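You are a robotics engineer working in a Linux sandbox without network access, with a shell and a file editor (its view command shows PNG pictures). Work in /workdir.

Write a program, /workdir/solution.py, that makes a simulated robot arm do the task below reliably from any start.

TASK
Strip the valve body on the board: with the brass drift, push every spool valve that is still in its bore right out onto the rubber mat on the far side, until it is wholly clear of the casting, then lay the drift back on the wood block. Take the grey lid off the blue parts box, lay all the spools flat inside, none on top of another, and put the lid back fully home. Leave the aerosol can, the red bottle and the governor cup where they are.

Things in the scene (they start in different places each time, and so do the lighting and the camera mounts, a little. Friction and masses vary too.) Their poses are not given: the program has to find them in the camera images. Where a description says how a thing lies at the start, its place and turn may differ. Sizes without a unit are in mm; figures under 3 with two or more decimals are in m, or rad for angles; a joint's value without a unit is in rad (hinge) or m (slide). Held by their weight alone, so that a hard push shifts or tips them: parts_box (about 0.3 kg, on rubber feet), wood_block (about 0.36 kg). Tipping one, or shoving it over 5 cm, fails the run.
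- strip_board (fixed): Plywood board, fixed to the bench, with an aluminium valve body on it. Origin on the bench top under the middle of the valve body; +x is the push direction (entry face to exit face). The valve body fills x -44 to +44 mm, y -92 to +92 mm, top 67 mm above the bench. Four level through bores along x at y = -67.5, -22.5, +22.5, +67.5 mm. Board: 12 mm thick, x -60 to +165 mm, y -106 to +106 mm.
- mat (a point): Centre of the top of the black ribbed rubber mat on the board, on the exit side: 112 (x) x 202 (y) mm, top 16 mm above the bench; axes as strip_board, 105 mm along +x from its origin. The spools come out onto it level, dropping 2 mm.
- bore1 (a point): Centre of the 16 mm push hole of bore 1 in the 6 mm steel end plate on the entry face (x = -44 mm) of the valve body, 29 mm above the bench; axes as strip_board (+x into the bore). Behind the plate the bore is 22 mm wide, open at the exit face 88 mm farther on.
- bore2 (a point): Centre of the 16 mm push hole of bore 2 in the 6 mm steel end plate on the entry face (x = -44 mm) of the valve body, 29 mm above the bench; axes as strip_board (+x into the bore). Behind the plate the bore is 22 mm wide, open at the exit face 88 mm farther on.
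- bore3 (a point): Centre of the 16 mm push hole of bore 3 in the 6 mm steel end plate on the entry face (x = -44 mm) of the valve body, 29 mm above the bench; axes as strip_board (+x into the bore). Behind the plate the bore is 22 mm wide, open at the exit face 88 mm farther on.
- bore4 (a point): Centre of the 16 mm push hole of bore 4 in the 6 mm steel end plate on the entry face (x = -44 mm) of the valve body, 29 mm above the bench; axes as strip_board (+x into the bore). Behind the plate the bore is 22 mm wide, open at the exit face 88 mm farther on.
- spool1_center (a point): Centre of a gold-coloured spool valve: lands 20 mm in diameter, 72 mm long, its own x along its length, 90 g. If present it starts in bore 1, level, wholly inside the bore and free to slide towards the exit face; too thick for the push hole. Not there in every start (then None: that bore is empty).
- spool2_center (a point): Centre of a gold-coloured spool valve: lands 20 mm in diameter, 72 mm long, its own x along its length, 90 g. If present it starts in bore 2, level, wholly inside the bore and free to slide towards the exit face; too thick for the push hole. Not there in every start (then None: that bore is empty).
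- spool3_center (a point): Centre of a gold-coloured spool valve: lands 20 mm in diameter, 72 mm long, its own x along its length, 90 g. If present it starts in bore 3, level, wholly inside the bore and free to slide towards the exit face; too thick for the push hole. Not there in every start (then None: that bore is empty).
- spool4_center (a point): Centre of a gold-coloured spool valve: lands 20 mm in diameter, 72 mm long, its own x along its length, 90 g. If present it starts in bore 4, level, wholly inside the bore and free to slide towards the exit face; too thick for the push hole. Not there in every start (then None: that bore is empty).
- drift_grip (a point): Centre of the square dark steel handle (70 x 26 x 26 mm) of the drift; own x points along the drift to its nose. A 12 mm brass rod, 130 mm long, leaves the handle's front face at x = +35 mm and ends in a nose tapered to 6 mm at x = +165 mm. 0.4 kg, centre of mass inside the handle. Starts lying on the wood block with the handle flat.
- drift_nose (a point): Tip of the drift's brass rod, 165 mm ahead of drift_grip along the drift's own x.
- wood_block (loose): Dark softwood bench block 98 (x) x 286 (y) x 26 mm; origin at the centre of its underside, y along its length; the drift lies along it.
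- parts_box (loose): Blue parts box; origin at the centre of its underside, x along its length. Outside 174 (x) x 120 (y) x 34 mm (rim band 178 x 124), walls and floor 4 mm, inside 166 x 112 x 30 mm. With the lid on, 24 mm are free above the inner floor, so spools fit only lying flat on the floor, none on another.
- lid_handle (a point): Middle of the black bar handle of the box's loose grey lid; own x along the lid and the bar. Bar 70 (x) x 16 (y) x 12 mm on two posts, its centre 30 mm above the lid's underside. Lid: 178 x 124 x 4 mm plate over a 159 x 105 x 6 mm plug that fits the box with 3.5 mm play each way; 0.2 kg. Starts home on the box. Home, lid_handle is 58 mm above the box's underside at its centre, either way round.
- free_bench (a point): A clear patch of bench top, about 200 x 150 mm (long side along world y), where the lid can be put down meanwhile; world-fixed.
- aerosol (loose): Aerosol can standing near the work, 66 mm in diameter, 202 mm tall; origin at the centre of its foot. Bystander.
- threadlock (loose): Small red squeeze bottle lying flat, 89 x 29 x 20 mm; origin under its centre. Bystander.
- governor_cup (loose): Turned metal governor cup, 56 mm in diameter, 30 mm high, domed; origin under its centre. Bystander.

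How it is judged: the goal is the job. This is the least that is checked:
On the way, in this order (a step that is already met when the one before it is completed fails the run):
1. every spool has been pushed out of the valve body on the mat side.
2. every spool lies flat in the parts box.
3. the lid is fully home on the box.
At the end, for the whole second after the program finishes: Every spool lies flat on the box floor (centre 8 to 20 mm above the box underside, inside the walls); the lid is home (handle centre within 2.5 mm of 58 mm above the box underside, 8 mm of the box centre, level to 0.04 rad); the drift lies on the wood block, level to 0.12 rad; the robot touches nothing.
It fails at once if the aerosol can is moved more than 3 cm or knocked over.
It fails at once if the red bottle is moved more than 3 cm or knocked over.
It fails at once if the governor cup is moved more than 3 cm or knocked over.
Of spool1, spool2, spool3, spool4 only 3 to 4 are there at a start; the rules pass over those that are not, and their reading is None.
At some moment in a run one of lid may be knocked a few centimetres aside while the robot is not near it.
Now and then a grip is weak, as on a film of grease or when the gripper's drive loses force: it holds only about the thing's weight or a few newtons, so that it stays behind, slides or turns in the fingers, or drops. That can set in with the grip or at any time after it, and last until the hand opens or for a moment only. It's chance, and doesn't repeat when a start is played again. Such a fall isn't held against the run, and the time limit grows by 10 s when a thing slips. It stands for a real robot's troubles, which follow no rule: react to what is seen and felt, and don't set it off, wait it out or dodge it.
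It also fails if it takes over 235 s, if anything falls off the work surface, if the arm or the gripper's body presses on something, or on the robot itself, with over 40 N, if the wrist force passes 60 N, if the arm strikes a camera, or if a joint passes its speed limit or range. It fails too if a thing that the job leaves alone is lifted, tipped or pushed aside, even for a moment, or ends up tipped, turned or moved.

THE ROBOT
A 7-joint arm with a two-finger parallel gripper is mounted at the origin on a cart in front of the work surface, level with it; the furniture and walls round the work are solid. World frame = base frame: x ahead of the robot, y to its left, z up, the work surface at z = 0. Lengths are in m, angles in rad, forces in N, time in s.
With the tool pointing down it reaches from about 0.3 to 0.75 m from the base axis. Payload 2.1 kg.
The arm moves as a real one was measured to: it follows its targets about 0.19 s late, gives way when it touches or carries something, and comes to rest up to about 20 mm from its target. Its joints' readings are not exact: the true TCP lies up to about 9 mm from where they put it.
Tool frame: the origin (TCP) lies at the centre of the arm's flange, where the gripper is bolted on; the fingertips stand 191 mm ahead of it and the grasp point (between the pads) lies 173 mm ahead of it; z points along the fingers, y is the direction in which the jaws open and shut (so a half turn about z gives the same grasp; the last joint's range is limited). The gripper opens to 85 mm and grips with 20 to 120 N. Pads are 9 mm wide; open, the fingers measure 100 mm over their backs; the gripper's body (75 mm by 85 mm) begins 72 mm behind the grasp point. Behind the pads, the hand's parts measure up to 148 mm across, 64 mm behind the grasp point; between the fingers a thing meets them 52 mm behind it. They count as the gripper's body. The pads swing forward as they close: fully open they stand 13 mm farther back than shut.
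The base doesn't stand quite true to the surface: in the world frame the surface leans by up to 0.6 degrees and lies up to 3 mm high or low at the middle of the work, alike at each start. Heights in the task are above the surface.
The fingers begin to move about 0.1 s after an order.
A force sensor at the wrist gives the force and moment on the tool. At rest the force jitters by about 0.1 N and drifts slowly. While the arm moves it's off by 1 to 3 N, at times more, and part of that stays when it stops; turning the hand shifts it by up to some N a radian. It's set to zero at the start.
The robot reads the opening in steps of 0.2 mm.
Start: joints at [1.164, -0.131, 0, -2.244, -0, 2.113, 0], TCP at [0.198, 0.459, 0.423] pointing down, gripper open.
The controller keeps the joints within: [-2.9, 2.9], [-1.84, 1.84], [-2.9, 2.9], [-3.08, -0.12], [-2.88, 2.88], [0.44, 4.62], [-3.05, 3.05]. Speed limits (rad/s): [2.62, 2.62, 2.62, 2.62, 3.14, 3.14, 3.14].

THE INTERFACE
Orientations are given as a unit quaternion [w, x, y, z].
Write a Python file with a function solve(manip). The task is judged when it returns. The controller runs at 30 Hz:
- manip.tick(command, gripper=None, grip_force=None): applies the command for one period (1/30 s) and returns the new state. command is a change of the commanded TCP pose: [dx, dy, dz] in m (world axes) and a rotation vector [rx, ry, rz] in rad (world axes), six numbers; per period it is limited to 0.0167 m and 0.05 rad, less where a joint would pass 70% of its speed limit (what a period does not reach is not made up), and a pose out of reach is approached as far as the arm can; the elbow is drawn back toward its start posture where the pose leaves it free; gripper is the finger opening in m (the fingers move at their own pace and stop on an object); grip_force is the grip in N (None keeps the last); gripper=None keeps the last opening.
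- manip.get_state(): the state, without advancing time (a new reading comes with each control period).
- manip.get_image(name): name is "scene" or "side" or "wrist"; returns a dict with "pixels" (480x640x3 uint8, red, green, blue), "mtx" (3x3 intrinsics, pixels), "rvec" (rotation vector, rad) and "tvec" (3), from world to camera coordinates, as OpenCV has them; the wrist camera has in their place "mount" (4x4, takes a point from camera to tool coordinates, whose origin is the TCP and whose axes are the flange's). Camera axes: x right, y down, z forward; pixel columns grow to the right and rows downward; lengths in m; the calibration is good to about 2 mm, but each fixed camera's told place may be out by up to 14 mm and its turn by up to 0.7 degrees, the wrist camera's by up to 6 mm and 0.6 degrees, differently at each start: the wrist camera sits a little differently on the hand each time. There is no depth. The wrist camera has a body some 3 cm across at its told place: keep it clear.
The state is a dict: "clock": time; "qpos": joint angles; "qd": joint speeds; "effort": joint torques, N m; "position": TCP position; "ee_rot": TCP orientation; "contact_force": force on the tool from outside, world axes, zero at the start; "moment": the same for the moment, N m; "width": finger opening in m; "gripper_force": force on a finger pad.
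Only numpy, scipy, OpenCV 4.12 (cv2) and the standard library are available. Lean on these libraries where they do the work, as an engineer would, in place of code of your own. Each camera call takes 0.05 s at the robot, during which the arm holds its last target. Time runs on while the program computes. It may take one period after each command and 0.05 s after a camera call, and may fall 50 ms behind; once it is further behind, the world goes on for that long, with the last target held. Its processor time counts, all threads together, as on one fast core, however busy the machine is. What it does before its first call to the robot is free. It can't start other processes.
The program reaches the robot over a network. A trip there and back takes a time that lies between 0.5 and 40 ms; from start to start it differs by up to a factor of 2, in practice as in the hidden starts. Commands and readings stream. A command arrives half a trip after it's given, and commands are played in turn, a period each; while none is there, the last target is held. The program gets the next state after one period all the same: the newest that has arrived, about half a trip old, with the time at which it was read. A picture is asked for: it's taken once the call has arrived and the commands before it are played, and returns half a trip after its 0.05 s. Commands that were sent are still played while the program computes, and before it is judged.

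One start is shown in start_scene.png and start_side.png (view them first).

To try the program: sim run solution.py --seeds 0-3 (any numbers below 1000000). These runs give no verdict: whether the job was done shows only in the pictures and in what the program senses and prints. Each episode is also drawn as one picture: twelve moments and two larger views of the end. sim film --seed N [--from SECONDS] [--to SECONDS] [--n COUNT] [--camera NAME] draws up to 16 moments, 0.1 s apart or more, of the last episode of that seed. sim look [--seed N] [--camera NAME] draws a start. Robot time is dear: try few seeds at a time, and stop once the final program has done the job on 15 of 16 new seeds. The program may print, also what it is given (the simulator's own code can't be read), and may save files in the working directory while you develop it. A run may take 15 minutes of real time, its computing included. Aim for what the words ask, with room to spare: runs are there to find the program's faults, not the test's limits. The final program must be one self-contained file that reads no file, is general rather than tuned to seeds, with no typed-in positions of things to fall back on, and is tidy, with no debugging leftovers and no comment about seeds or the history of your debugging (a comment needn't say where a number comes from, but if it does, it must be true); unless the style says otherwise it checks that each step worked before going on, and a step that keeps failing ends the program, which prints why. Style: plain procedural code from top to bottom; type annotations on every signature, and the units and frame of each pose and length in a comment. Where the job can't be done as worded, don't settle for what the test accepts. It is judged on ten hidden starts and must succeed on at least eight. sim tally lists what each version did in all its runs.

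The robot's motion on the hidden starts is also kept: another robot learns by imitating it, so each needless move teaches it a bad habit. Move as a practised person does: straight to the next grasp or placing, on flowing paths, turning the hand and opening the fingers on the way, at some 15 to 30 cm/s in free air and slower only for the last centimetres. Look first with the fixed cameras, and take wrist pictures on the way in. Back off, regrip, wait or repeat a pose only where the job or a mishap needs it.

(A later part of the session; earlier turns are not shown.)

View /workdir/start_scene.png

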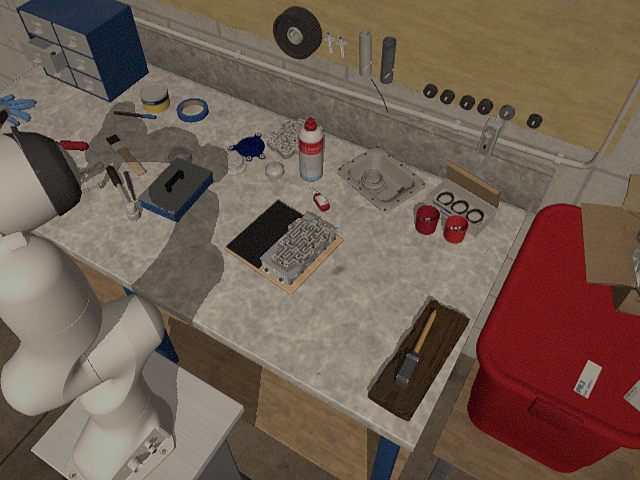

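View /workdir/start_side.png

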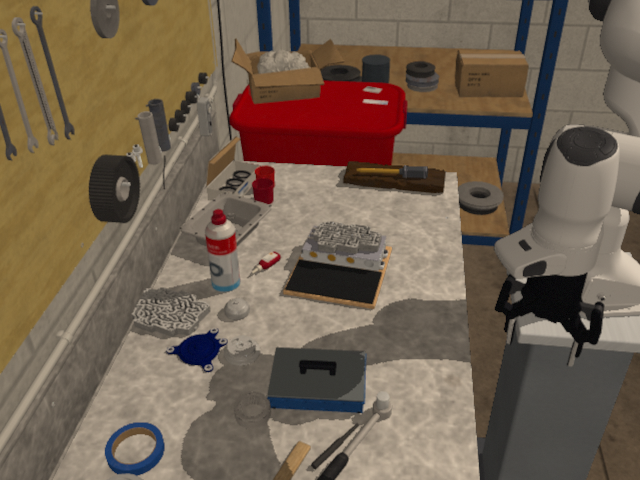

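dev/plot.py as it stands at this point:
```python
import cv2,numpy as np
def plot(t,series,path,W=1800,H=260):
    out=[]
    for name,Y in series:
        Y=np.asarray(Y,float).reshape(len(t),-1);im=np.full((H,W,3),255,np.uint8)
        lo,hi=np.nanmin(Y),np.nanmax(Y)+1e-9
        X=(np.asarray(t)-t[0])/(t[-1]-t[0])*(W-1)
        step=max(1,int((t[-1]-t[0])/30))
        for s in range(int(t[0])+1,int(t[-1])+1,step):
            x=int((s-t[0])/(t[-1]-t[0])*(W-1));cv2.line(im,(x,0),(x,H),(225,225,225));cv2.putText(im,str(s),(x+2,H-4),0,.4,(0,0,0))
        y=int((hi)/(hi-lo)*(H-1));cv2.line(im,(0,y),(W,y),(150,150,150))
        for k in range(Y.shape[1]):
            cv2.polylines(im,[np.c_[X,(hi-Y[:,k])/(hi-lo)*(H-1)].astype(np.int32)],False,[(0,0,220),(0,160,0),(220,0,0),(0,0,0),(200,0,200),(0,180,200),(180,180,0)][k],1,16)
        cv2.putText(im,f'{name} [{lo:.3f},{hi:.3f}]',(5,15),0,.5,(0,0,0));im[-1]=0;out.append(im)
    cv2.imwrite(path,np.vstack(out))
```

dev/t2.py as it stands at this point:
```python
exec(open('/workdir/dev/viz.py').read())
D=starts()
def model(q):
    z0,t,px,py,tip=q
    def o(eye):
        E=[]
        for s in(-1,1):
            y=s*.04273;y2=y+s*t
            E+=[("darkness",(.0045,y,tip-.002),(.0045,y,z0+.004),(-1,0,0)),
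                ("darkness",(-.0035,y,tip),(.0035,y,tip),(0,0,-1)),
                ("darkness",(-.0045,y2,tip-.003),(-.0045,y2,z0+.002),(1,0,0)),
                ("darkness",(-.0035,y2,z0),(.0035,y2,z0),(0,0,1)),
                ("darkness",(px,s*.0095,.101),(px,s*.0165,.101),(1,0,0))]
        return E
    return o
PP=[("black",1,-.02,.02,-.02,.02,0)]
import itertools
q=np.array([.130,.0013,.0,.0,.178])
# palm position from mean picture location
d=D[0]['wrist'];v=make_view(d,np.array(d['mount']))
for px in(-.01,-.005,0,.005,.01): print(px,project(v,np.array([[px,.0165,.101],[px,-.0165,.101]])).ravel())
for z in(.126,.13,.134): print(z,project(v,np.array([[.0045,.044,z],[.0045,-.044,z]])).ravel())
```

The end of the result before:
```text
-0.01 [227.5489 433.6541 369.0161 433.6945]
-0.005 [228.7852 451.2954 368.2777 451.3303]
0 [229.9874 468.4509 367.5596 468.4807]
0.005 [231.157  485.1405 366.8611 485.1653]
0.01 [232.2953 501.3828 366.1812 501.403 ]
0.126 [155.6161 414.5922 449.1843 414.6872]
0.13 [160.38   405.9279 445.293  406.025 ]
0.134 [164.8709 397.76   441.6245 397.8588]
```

```bash
cd /workdir; cat > dev/t2.py <<'E'
exec(open('/workdir/dev/viz.py').read())
D=starts()
def model(q):
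    z0,t,px,pz,py,hw,g=q;tip=.178
    def o(eye):
        E=[]
        for s in(-1,1):
            y=s*(.04273+g);y2=y+s*t
            E+=[("darkness",(hw,y,tip-.002),(hw,y,.136),(-1,0,0)),
                ("darkness",(-.003,y,tip),(.003,y,tip),(0,0,-1)),
                ("darkness",(-hw,y2,tip-.003),(-hw,y2,.134),(1,0,0)),
                ("darkness",(-.003,y2,z0),(.003,y2,z0),(0,0,1)),
                ("darkness",(px,s*.0095,pz),(px,s*.0150,pz),(1,0,0))]
        return E
    return o
q=np.array([.130,.0013,-.0045,.101,.016,.0045,0])
V=[make_view(d['wrist'],np.array(d['wrist']['mount'])) for d in D]
P=[]
for v in V:
    pat=[("black",1,-.0045,.0045,s*.0435-.0005,s*.0435+.0005,z) for z in np.arange(.176,.13,-.004) for s in(-1,1)]
    p,sc=search(v,pat,np.zeros(3),.010,[0],.0005)
    p,sh=fit([v],p,model(q),[.003]*3+[.005]*3,(8,5,3),.001)
    print(pose_numbers(p),sh);P.append(p)
from scipy.optimize import least_squares as ls
for it in range(3):
    M=[]
    for v,p in zip(V,P):
        E=model(q)(0);m=[]
        for i,e in enumerate(E):
            pts,pix,nor,_=find_edges(v,p,lambda eye:[e],3,.001)
            u=np.linalg.norm(pts-e[1],axis=1)/np.linalg.norm(np.subtract(e[2],e[1]));m.append((u,pix,nor))
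        M.append(m)
    def res(x):
        E=model(x[:7]*1e-3)(0);r=[];pr=[]
        for k,(v,m) in enumerate(zip(V,M)):
            c=x[7+6*k:13+6*k]*1e-3;p=invert(nudged(v.camera,c)@invert(v.camera))
            P[k]=p;pr+=list(c/np.r_[[.003]*3,[.005]*3]*.5)
            for e,(u,pix,nor) in zip(E,m):
                r.append(((project(v,apply(p,e[1]+np.outer(u,np.subtract(e[2],e[1]))))-pix)*nor).sum(1))
        return np.r_[np.concatenate(r),pr,(x[4]-16),x[6]*10]
    x0=np.r_[q*1e3,np.zeros(6*len(V))] if it==0 else r.x
    r=ls(res,x0,loss='soft_l1',f_scale=.5);res(r.x);q=r.x[:7]*1e-3
    print(r.x[:7],np.median(abs(r.fun)))
print(r.x[7:].reshape(-1,6))
sheet([draw(v,[(p,model(q))],3)[880:,330:1600] for v,p in zip(V,P)][:6],2)
E
python3 dev/t2.py
```

View /workdir/pics/m.png

```text
[ 0.0025 -0.0027  0.0004 -0.0011 -0.0012 -0.0014] 0.7395833333333334
[ 0.0015  0.0035  0.0012 -0.0013  0.0001  0.    ] 0.8489583333333334
[-0.0012 -0.0008 -0.0003  0.0001 -0.0004 -0.0006] 0.7916666666666666
[ 0.0037 -0.0014  0.0031  0.0012 -0.0014 -0.0007] 0.7604166666666666
[-0.0049 -0.0019  0.0048  0.0004 -0.0007 -0.0002] 0.7395833333333334
[-0.002  -0.001   0.0029 -0.0025 -0.0001 -0.0019] 0.8697916666666666
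[-0.0009 -0.0026  0.0001  0.0001  0.001  -0.0009] 0.7291666666666666
[-0.0004  0.0014  0.0008 -0.0018 -0.0008  0.0025] 0.7552083333333334
[133.4375   1.1353  44.538  160.9237  16.       4.3816   0.0103] 0.0775691167039807
[133.5841   1.1579   5.3105 117.3856  16.       4.3573   0.0106] 0.06847162537683346
[133.546    1.1381 -11.0845  99.6259  16.       4.3742   0.0107] 0.06527962457564143
[[-3.1199 -2.8653  2.6913  0.8104  6.3624  5.8177]
 [ 3.4276 -1.8097  2.1206  0.7959  1.4553  3.967 ]
 [-1.1349  0.3402  4.3975  0.7373  3.4629  2.2539]
 [-0.9756 -3.6542 -0.0709 -1.5049 -3.686  -4.5167]
 [-2.0237  4.9542  0.6469 -2.4643 -0.348  -3.5387]
 [-0.2748  2.9443 -2.1858  0.0545 -0.502   6.6698]
 [-2.4814 -0.5203  5.9375  1.8364  1.8787  3.9845]
 [ 1.924   0.5376  3.0928  3.6993 -4.3043  5.1531]]
```

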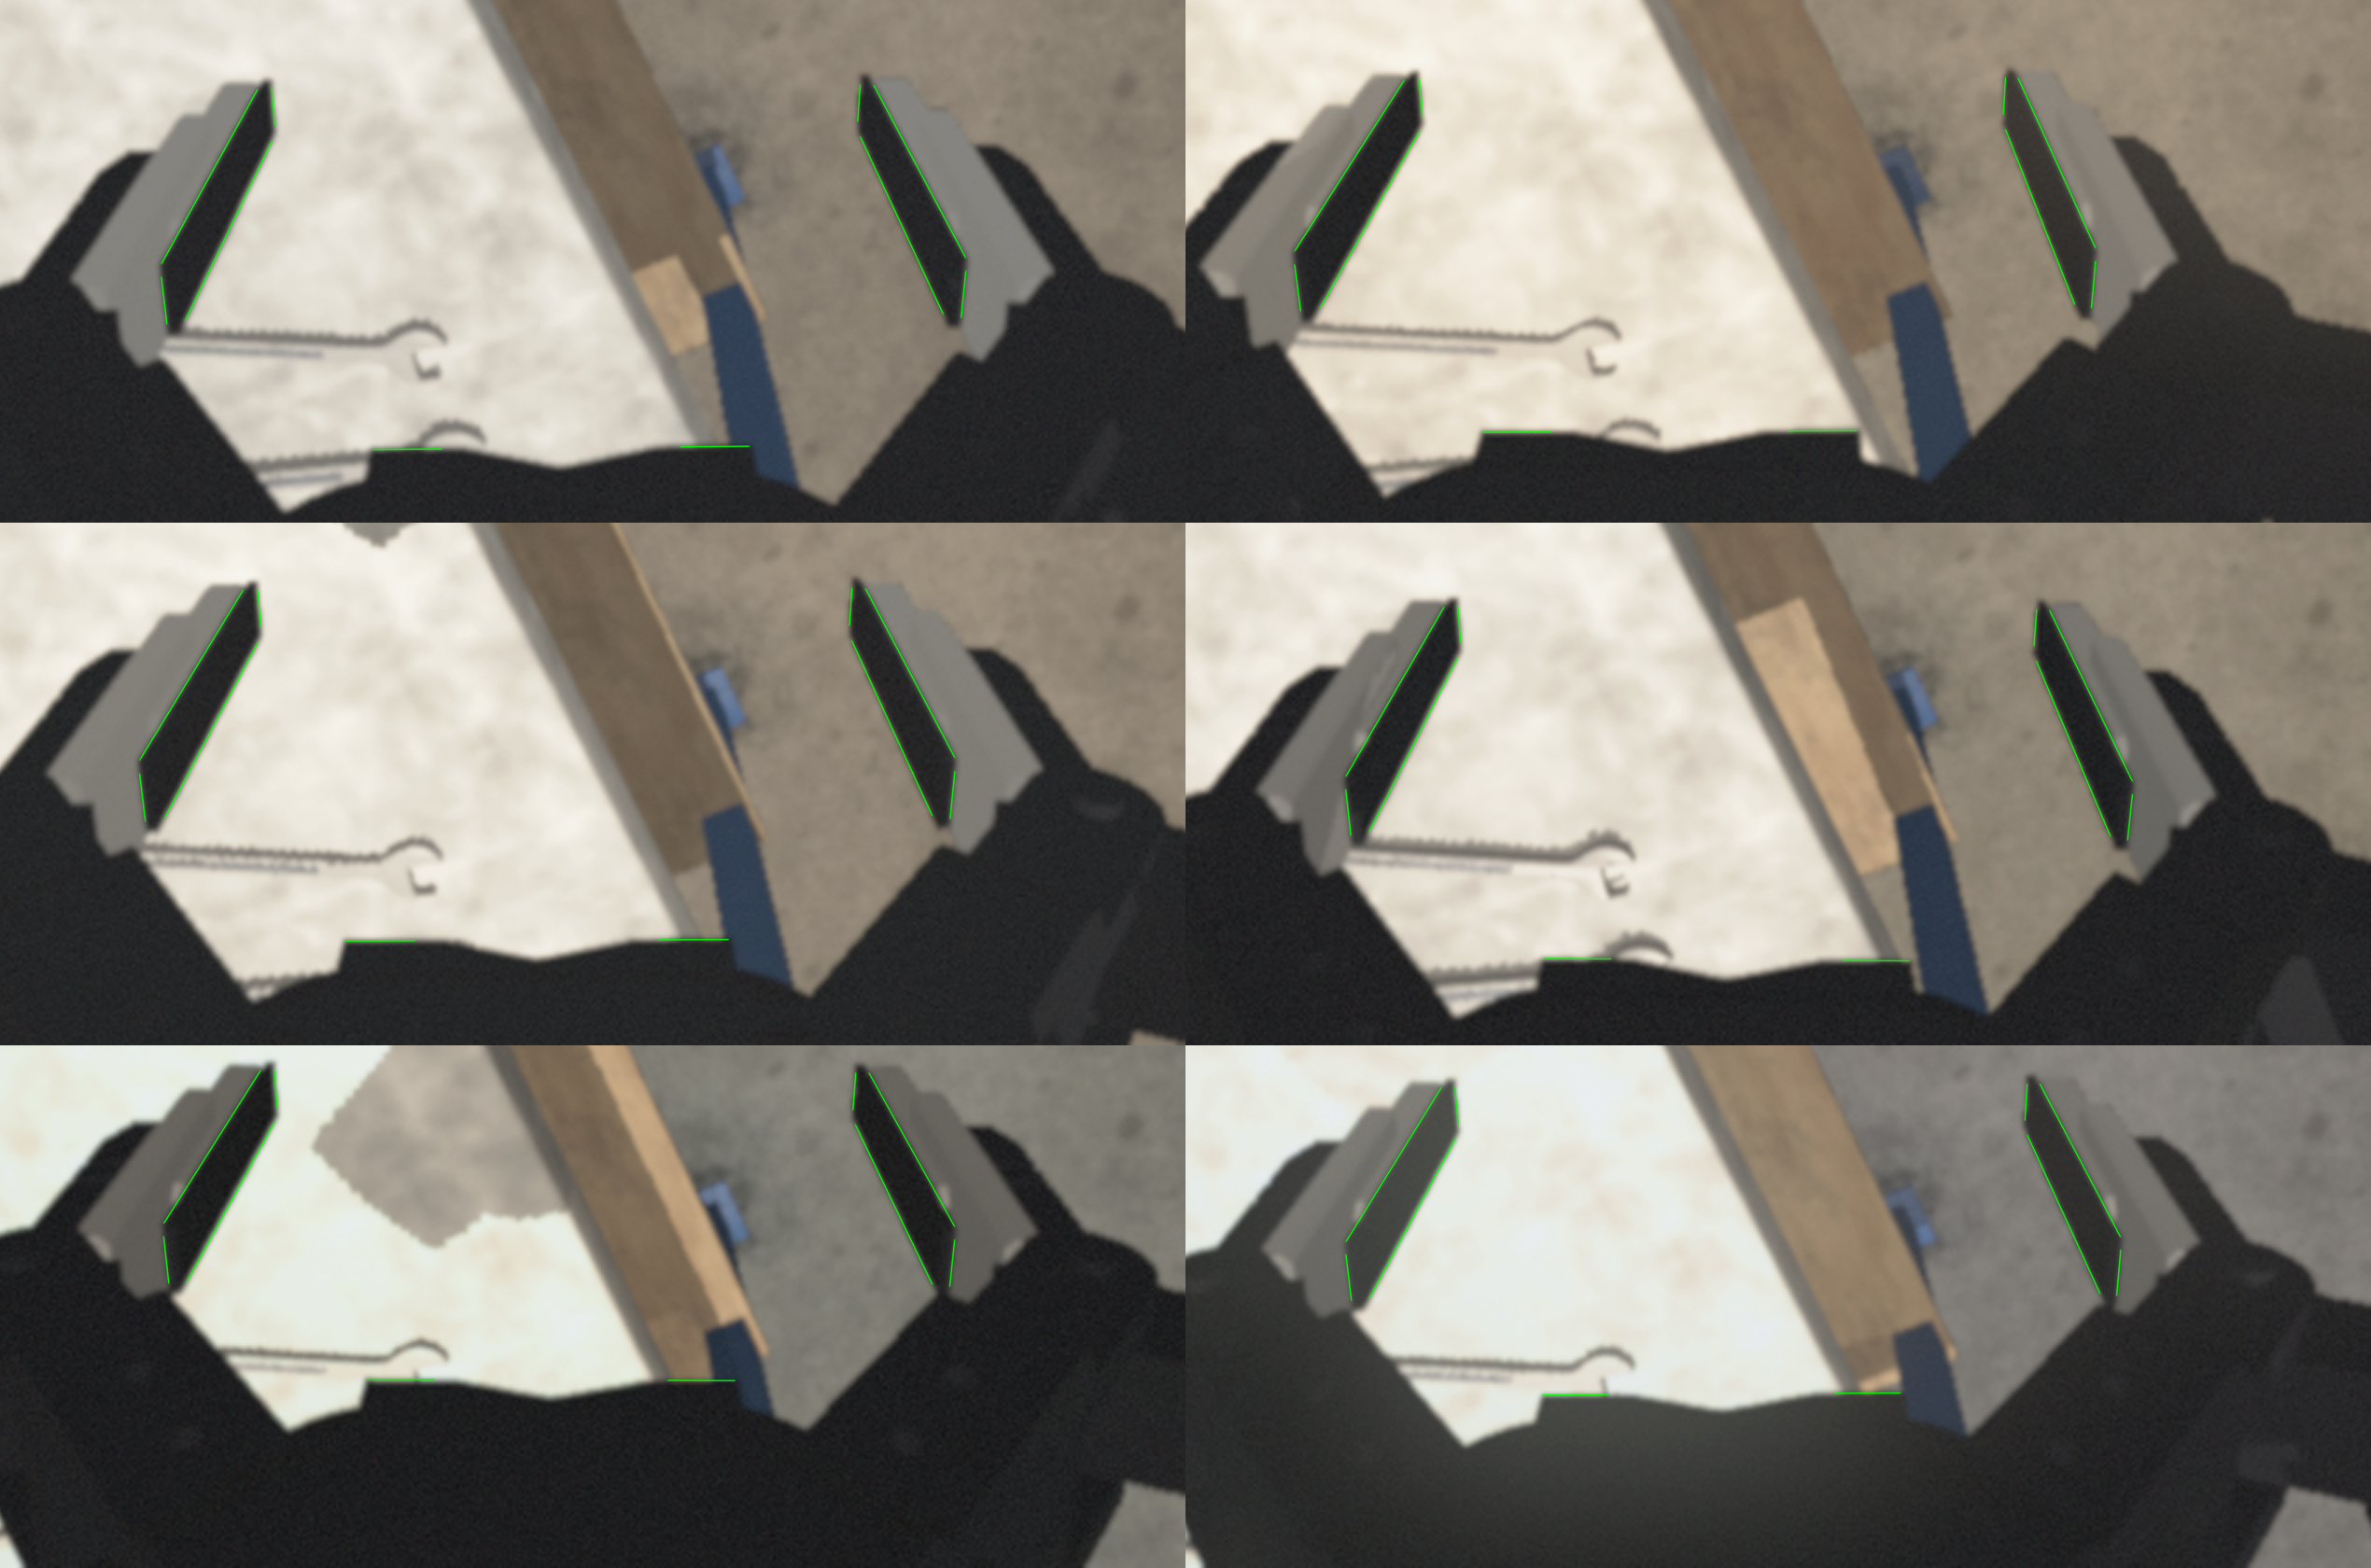

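```bash
cd /workdir; cat >> parts/c_models.py <<'E'
PAD_PATCHES: list[Patch] = [
    ("black", 1.0, -0.0045, 0.0045, y - 0.0005, y + 0.0005, z)
    for z in np.arange(0.176, 0.132, -0.004) for y in (-0.0435, 0.0435)]


def pad_outline(eye: Array) -> list[Edge]:
    """The black pads of the fully open fingers, in the tool frame (m)."""
    edges: list[Edge] = []
    for face, back in ((0.0427, 0.0439), (-0.0427, -0.0439)):
        edges += [("darkness", (0.0044, face, 0.176), (0.0044, face, 0.136), (-1, 0, 0)),
                  ("darkness", (-0.0044, back, 0.175), (-0.0044, back, 0.135), (1, 0, 0)),
                  ("darkness", (-0.003, face, 0.178), (0.003, face, 0.178), (0, 0, -1)),
                  ("darkness", (-0.003, back, 0.1335), (0.003, back, 0.1335), (0, 0, 1))]
    return edges


def flanks(name: str, eye: Array, radius: float, x0: float, x1: float) -> list[Edge]:
    """The two sides of a cylinder about the own x axis from x0 to x1 (m), seen from `eye`."""
    bearing = np.arctan2(eye[2], eye[1])
    spread = np.arccos(radius / np.hypot(eye[1], eye[2]))
    sides = [(np.cos(angle), np.sin(angle)) for angle in (bearing - spread, bearing + spread)]
    return [(name, (x0, radius * y, radius * z), (x1, radius * y, radius * z), (0, -y, -z))
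            for y, z in sides]


def drift_outline(eye: Array) -> list[Edge]:
    """The drift's brass rod, in the drift's frame (m)."""
    return flanks("yellowness", eye, 0.006, 0.048, 0.148) + [
        ("yellowness", (0.043, -0.003, 0.0056), (0.043, 0.003, 0.0056), (1, 0, 0)),
        ("yellowness", (0.165, -0.0015, 0.0), (0.165, 0.0015, 0.0), (-1, 0, 0))]
E
cat > parts/d_arm.py <<'E'

# ------------------------------------------------------------------------------ the arm
PERIOD = 1 / 30
FLANGE = make_pose(z=0.173, pitch=np.pi)     # the tool frame in the hand frame
BLEND = np.hanning(13)[1:-1] / np.hanning(13).sum()     # rounds off the corners of a path
FAST, BRISK, SLOW = 0.27, 0.14, 0.04     # m/s
TURN_RATE = 1.15                         # rad/s


@dataclass
class Arm:
    manip: Any
    state: dict
    mount: Array                # pose of the wrist camera in the tool frame
    goal: Array                 # the goal now being fed to the blend
    path: deque                 # the last few goals, oldest first
    sent: deque                 # the last few blended goals, oldest first
    expected: Array             # the goal that an arm with only lag would now be at
    target: Array               # commanded pose of the tool frame in the world
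    trim: Array = field(default_factory=lambda: np.zeros(6))    # world, m and rad
    tip: Array = field(default_factory=lambda: np.zeros(3))     # point kept on course, hand frame, m
    miss: Array = field(default_factory=lambda: np.zeros(3))    # what the tip is short by, world, m
    tare: Array = field(default_factory=lambda: np.zeros(3))    # world, N
    forces: deque = field(default_factory=lambda: deque(maxlen=8))      # world, N
    give: float = 0.0           # how far the tip yields to a force, m/N
    opening: float = 0.085      # m
    grip: float = 60.0          # N


def tool_pose(state: dict) -> Array:
    """Pose of the tool frame in the world, as the joints read."""
    pose = np.eye(4)
    pose[:3, :3] = Rotation.from_quat(np.roll(state["ee_rot"], -1)).as_matrix()
    pose[:3, 3] = state["position"]
    return pose


def hand_pose(arm: Arm) -> Array:
    """Pose of the hand in the world, as the joints read."""
    return tool_pose(arm.state) @ invert(FLANGE)


def turn_between(start: Array, end: Array) -> Array:
    """Rotation vector (world, rad) from one pose to another."""
    return Rotation.from_matrix(end[:3, :3] @ start[:3, :3].T).as_rotvec()


def start_arm(manip: Any, mount: Array) -> Arm:
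    """The arm at rest where it stands."""
    state = manip.get_state()
    goal = pose_numbers(tool_pose(state) @ invert(FLANGE))
    middle = state["qpos"][0] + state["qpos"][2] - state["qpos"][6] - np.pi
    goal[3] = middle + wrap(goal[3] - middle)
    return Arm(manip, state, mount, goal, deque([goal] * len(BLEND), len(BLEND)),
               deque([goal] * 3, 3), goal, tool_pose(state))


def felt(arm: Arm) -> Array:
    """Force on the tool since the last tare (world, N)."""
    return np.mean(list(arm.forces)[-3:], axis=0) - arm.tare


def tare(arm: Arm) -> None:
    """Take the present force as zero."""
    arm.tare = np.mean(arm.forces, axis=0)


def step(arm: Arm) -> None:
    """One control period: blend the path, and trim out the arm's friction and sag."""
    arm.path.append(arm.goal)
    arm.sent.append(BLEND @ np.array(arm.path))
    hand, expected = hand_pose(arm), make_pose(*arm.expected)
    arm.miss = apply(expected, arm.tip) - apply(hand, arm.tip)
    error = np.r_[arm.miss, turn_between(hand, expected)]
    if arm.give:
        error[:3] += arm.give * felt(arm)
    arm.trim = np.clip(arm.trim + 3.5 * PERIOD * error, -0.08, 0.08)
    push = arm.trim + 0.5 * error
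    wanted = make_pose(*arm.sent[-1]) @ FLANGE
    wanted[:3, 3] += push[:3]
    wanted[:3, :3] = Rotation.from_rotvec(push[3:]).as_matrix() @ wanted[:3, :3]
    shift, turn = wanted[:3, 3] - arm.target[:3, 3], turn_between(arm.target, wanted)
    shift *= 0.0165 / max(np.linalg.norm(shift), 0.0165)
    turn *= 0.049 / max(np.linalg.norm(turn), 0.049)
    arm.target[:3, 3] += shift
    arm.target[:3, :3] = Rotation.from_rotvec(turn).as_matrix() @ arm.target[:3, :3]
    before = arm.state["clock"]
    arm.state = arm.manip.tick(np.r_[shift, turn], arm.opening, arm.grip)
    arm.forces.append(np.array(arm.state["contact_force"]))
    elapsed = arm.state["clock"] - before
    ahead = arm.sent[0] if elapsed < 2.5 * PERIOD else arm.sent[1]
    arm.expected = ahead + (arm.expected - ahead) * np.exp(-elapsed / 0.14)


def never() -> bool:
    return False


def move(arm: Arm, goal: Array, speed: float, until: Callable[[], bool] = never) -> bool:
    """Head straight for a goal at `speed` (m/s).  Returns while the hand is still on its way,
    so that the next move flows out of this one; False if `until` cut it short."""
    start = arm.goal
    seconds = max(np.linalg.norm(goal[:3] - start[:3]) / speed,
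                  np.linalg.norm(goal[3:] - start[3:]) / TURN_RATE, PERIOD)
    for arm.goal in np.linspace(start, goal, int(np.ceil(seconds / PERIOD)) + 1)[1:]:
        step(arm)
        if until():
            return False
    return True


def arrive(arm: Arm, within: float = 0.001, until: Callable[[], bool] = never) -> bool:
    """Let the tip come `within` (m) of the last goal; False if `until` cut it short."""
    aim = apply(make_pose(*arm.goal), arm.tip)
    for count in range(len(BLEND) + 24):
        if count >= len(BLEND) - 3 and np.linalg.norm(aim - apply(hand_pose(arm), arm.tip)) < within:
            break
        step(arm)
        if until():
            return False
    return True


def halt(arm: Arm) -> None:
    """Drop the rest of the path and stay where the hand is."""
    goal = arm.expected.copy()
    goal[:3] -= arm.miss
    arm.goal = arm.expected = goal
    arm.path.extend([goal] * len(BLEND))
    arm.sent.extend([goal] * 3)


def fingers(arm: Arm, opening: float, grip: Optional[float] = None) -> float:
    """Move the fingers to `opening` (m) or onto a thing; gives the opening reached."""
    arm.opening, arm.grip = opening, grip or arm.grip
    widths = []
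    while len(widths) < 40:
        step(arm)
        widths.append(arm.state["width"])
        if len(widths) > 6 and abs(widths[-1] - widths[-3]) < 0.0003:
            break
    return widths[-1]


def goal_for(pose: Array, near_yaw: Optional[float] = None) -> Array:
    """A hand pose (world) as a goal, wound the way that the last joint allows, or the way
    nearest to `near_yaw` (rad)."""
    goal = pose_numbers(pose)
    middle = np.arctan2(goal[1], goal[0]) - np.pi
    if near_yaw is None:
        goal[3] = middle + np.clip(wrap(goal[3] - middle), -2.9, 2.9)
    else:
        goal[3] = near_yaw + wrap(goal[3] - near_yaw)
    return goal


def raised(goal: Array, height: float) -> Array:
    """The goal `height` (m) higher."""
    return goal + [0, 0, height, 0, 0, 0]


def wrist_view(arm: Arm) -> View:
    """A wrist picture, with the camera's pose at the moment it was taken."""
    before = arm.state
    image = arm.manip.get_image("wrist")
    after = arm.manip.get_state()
    share = np.clip(1 - 0.05 / max(after["clock"] - before["clock"], 0.05), 0, 1)
    start, end = tool_pose(before), tool_pose(after)
    start[:3, :3] = Rotation.from_rotvec(share * turn_between(start, end)).as_matrix() @ start[:3, :3]
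    start[:3, 3] += share * (end[:3, 3] - start[:3, 3])
    return make_view(image, start @ arm.mount)


def calibrate_mount(image: dict) -> Array:
    """Pose of the wrist camera in the tool frame, from where the open pads appear."""
    view = make_view(image, np.array(image["mount"]))
    tool, _ = search(view, PAD_PATCHES, np.zeros(3), 0.010, [0.0], 0.0005)
    tool, share = fit([view], tool, pad_outline, [0.003] * 3 + [0.004] * 3, (8, 4, 2), 0.001)
    if share < 0.6:
        raise StepFailed("the wrist camera does not see the finger pads")
    return invert(tool) @ view.camera

E
cat > dev/wrap.py <<'E'

import pickle as _pk, hashlib as _h, traceback as _tb, sys as _sys
_solve=solve
LOG={'ticks':[],'ims':[],'notes':[]}
def note(*a): LOG['notes'].append(a)
class _M:
    def __init__(s,m): s.m=m
    def get_state(s): return s.m.get_state()
    def tick(s,c,g=None,f=None):
        arm=_sys._getframe(1).f_locals.get('arm')
        if 'HOOK' in globals(): g,f=HOOK(arm,g,f)
        st=s.m.tick(c,g,f)
        LOG['ticks'].append((st,arm.expected.copy(),arm.miss.copy(),arm.trim.copy(),arm.tare.copy(),arm.goal.copy()));LOG['mount']=arm.mount
        return st
    def get_image(s,n):
        b=s.m.get_state();im=s.m.get_image(n);LOG['ims'].append((n,im,b,s.m.get_state()));return im
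def solve(manip):
    np.set_printoptions(precision=4,suppress=True,linewidth=170)
    try: _solve(_M(manip))
    except Exception: print(_tb.format_exc())
    h=_h.md5(np.array([i for i in LOG['ims'] if i[0]=='scene'][0][1]['tvec']).tobytes()).hexdigest()[:6]
    _pk.dump(LOG,open(f'data/run_{h}.pkl','wb'));print('log',h)
E
cat > dev/s1.py <<'E'
def solve(manip):
    scene=fixed_view(manip.get_image('scene'))
    mount=calibrate_mount(manip.get_image('wrist'))
    W=np.array([.52,0,0]);RE=(.18,.48)
    board,_=search(scene,BOARD_PATCHES,W,(.16,.25),np.arange(0,2*np.pi,.2),.01)
    board,_=search(scene,BOARD_PATCHES,board[:3,3],.015,yaw_of(board)+np.arange(-.15,.16,.03),.004)
    block,_=search(scene,BLOCK_PATCHES,W,RE,np.arange(0,np.pi,.2),.01)
    drift,_=search(scene,DRIFT_PATCHES,block[:3,3]+[0,0,.039],.13,np.arange(0,2*np.pi,.1),.006)
    arm=start_arm(manip,mount);print(arm.state['clock'],arm.goal)
    g=goal_for(drift@make_pose(.045,0,.17));move(arm,g,FAST);arrive(arm,.01);v=wrist_view(arm)
    d,s=search(v,DRIFT_PATCHES,drift[:3,3],.04,yaw_of(drift)+np.arange(-.15,.16,.03),.002)
    d,sh=fit([v],d,drift_outline,[.005,.005,.005,1e-4,.003,.05]);print(pose_numbers(drift),pose_numbers(d),s,sh)
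    off=d[:3,3]-drift[:3,3];board[:2,3]+=off[:2]
    arm.opening=.05
    g=goal_for(d@make_pose(.012,0,.007));move(arm,raised(g,.04),BRISK);v2=wrist_view(arm);arrive(arm);v2=wrist_view(arm)
    d2,sh=fit([v2],d,drift_outline,[.005,.005,.005,1e-4,.003,.05]);print(pose_numbers(d2),sh)
    move(arm,g,.08);arrive(arm);wrist_view(arm);print(fingers(arm,0,100),arm.state['clock']);tare(arm);m0=arm.state['moment'];wrist_view(arm)
    held=invert(hand_pose(arm))@d;print('held',pose_numbers(held))
    move(arm,raised(g,.08),BRISK);arrive(arm);wrist_view(arm);print(felt(arm),arm.state['moment']-m0,arm.state['gripper_force'])
    for x,z,p in((-.19,.14,-.25),(-.21,.08,0)):
        g2=goal_for(board@make_pose(x,0,z,0,p));move(arm,g2,FAST);wrist_view(arm)
        for i in range(5):step(arm)
        wrist_view(arm);arrive(arm);wrist_view(arm)
    note('board',board);note('drift',d)
    move(arm,raised(g,.05),FAST);move(arm,g,.08);arrive(arm);fingers(arm,.05);move(arm,raised(g,.08),FAST);arrive(arm)
E
cat parts/*.py dev/s1.py dev/wrap.py > dev/run.py; sim run dev/run.py --seeds 1
```

```text
seed 1: ran (21.45 s, 0.42 s of it while the program computed)
  peaks (forces smoothed over 0.04 s; joint_speed as a share of its limit): {'wrist_N': 16.43, 'joint_speed': 0.33}
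  printed:
    0.4417 [ 0.1976  0.4586  0.2478 -1.9777 -0.0038 -0.    ]
    [ 0.384 -0.444  0.039  0.1    0.     0.   ] [ 0.3732 -0.455   0.0372  0.0997  0.0001 -0.    ] 1.3991165161132812 1.0
    [ 0.3745 -0.4518  0.0356  0.1003  0.0001  0.    ] 1.0
    0.022348000000000003 8.3417
    held [-0.0126  0.004  -0.0099 -0.0058  0.0052  0.0086]
    [ 2.0805  0.0779 -8.1545] [-0.0346 -0.629  -0.0508] 98.6927909606311
    log 1915e0
seed 1 drawn, picture: /workdir/pics/film_10_1.png
1 run
```

```bash
cd /workdir; cat >> dev/viz.py <<'E'
sys.path.insert(0,'/workdir/dev')
from plot import plot
def load(h): return pickle.load(open(f'/workdir/data/run_{h}.pkl','rb'))
def wviews(L,sh=.05):
    out=[]
    for n,im,b,a in L['ims']:
        if n!='wrist':continue
        class M:
            get_image=lambda s,n:im
            get_state=lambda s:a
        class A: state=b;manip=M();mount=L['mount']
        v=wrist_view(A);v.t=b['clock'];v.hand=v.camera@invert(L['mount'])@invert(FLANGE);v.b=b;v.a=a;out.append(v)
    return out
def curves(L,t0=0,t1=1e9,path='/workdir/pics/m2.png'):
    T=[k for k in L['ticks'] if t0<=k[0]['clock']<=t1];t=np.array([k[0]['clock'] for k in T])
    H=[tool_pose(k[0])@invert(FLANGE) for k in T];p=np.array([h[:3,3] for h in H])
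    sp=np.r_[0,np.linalg.norm(np.diff(p,axis=0),axis=1)/np.maximum(np.diff(t),.01)]
    plot(t,[('z,speed,w',np.c_[p[:,2],sp,[k[0]['width'] for k in T]]),('miss',[np.clip(k[2]*1e3,-8,8) for k in T]),('rmiss',[np.clip(turn_between(h,make_pose(*k[1])),-.03,.03) for h,k in zip(H,T)]),('trim',[k[3] for k in T]),('F',[k[0]['contact_force']-k[4] for k in T]),('grip',[k[0]['gripper_force'] for k in T])],path,H=200)
E
python3 - <<'E'
exec(open('/workdir/dev/viz.py').read())
L=load('1915e0');V=wviews(L);N=dict(L['notes']);curves(L)
sheet([draw(v,[(N['drift'],drift_outline)] if i<4 else [],1) for i,v in enumerate(V[1:])],3)
E
```

View /workdir/pics/m.png

View /workdir/pics/m2.png

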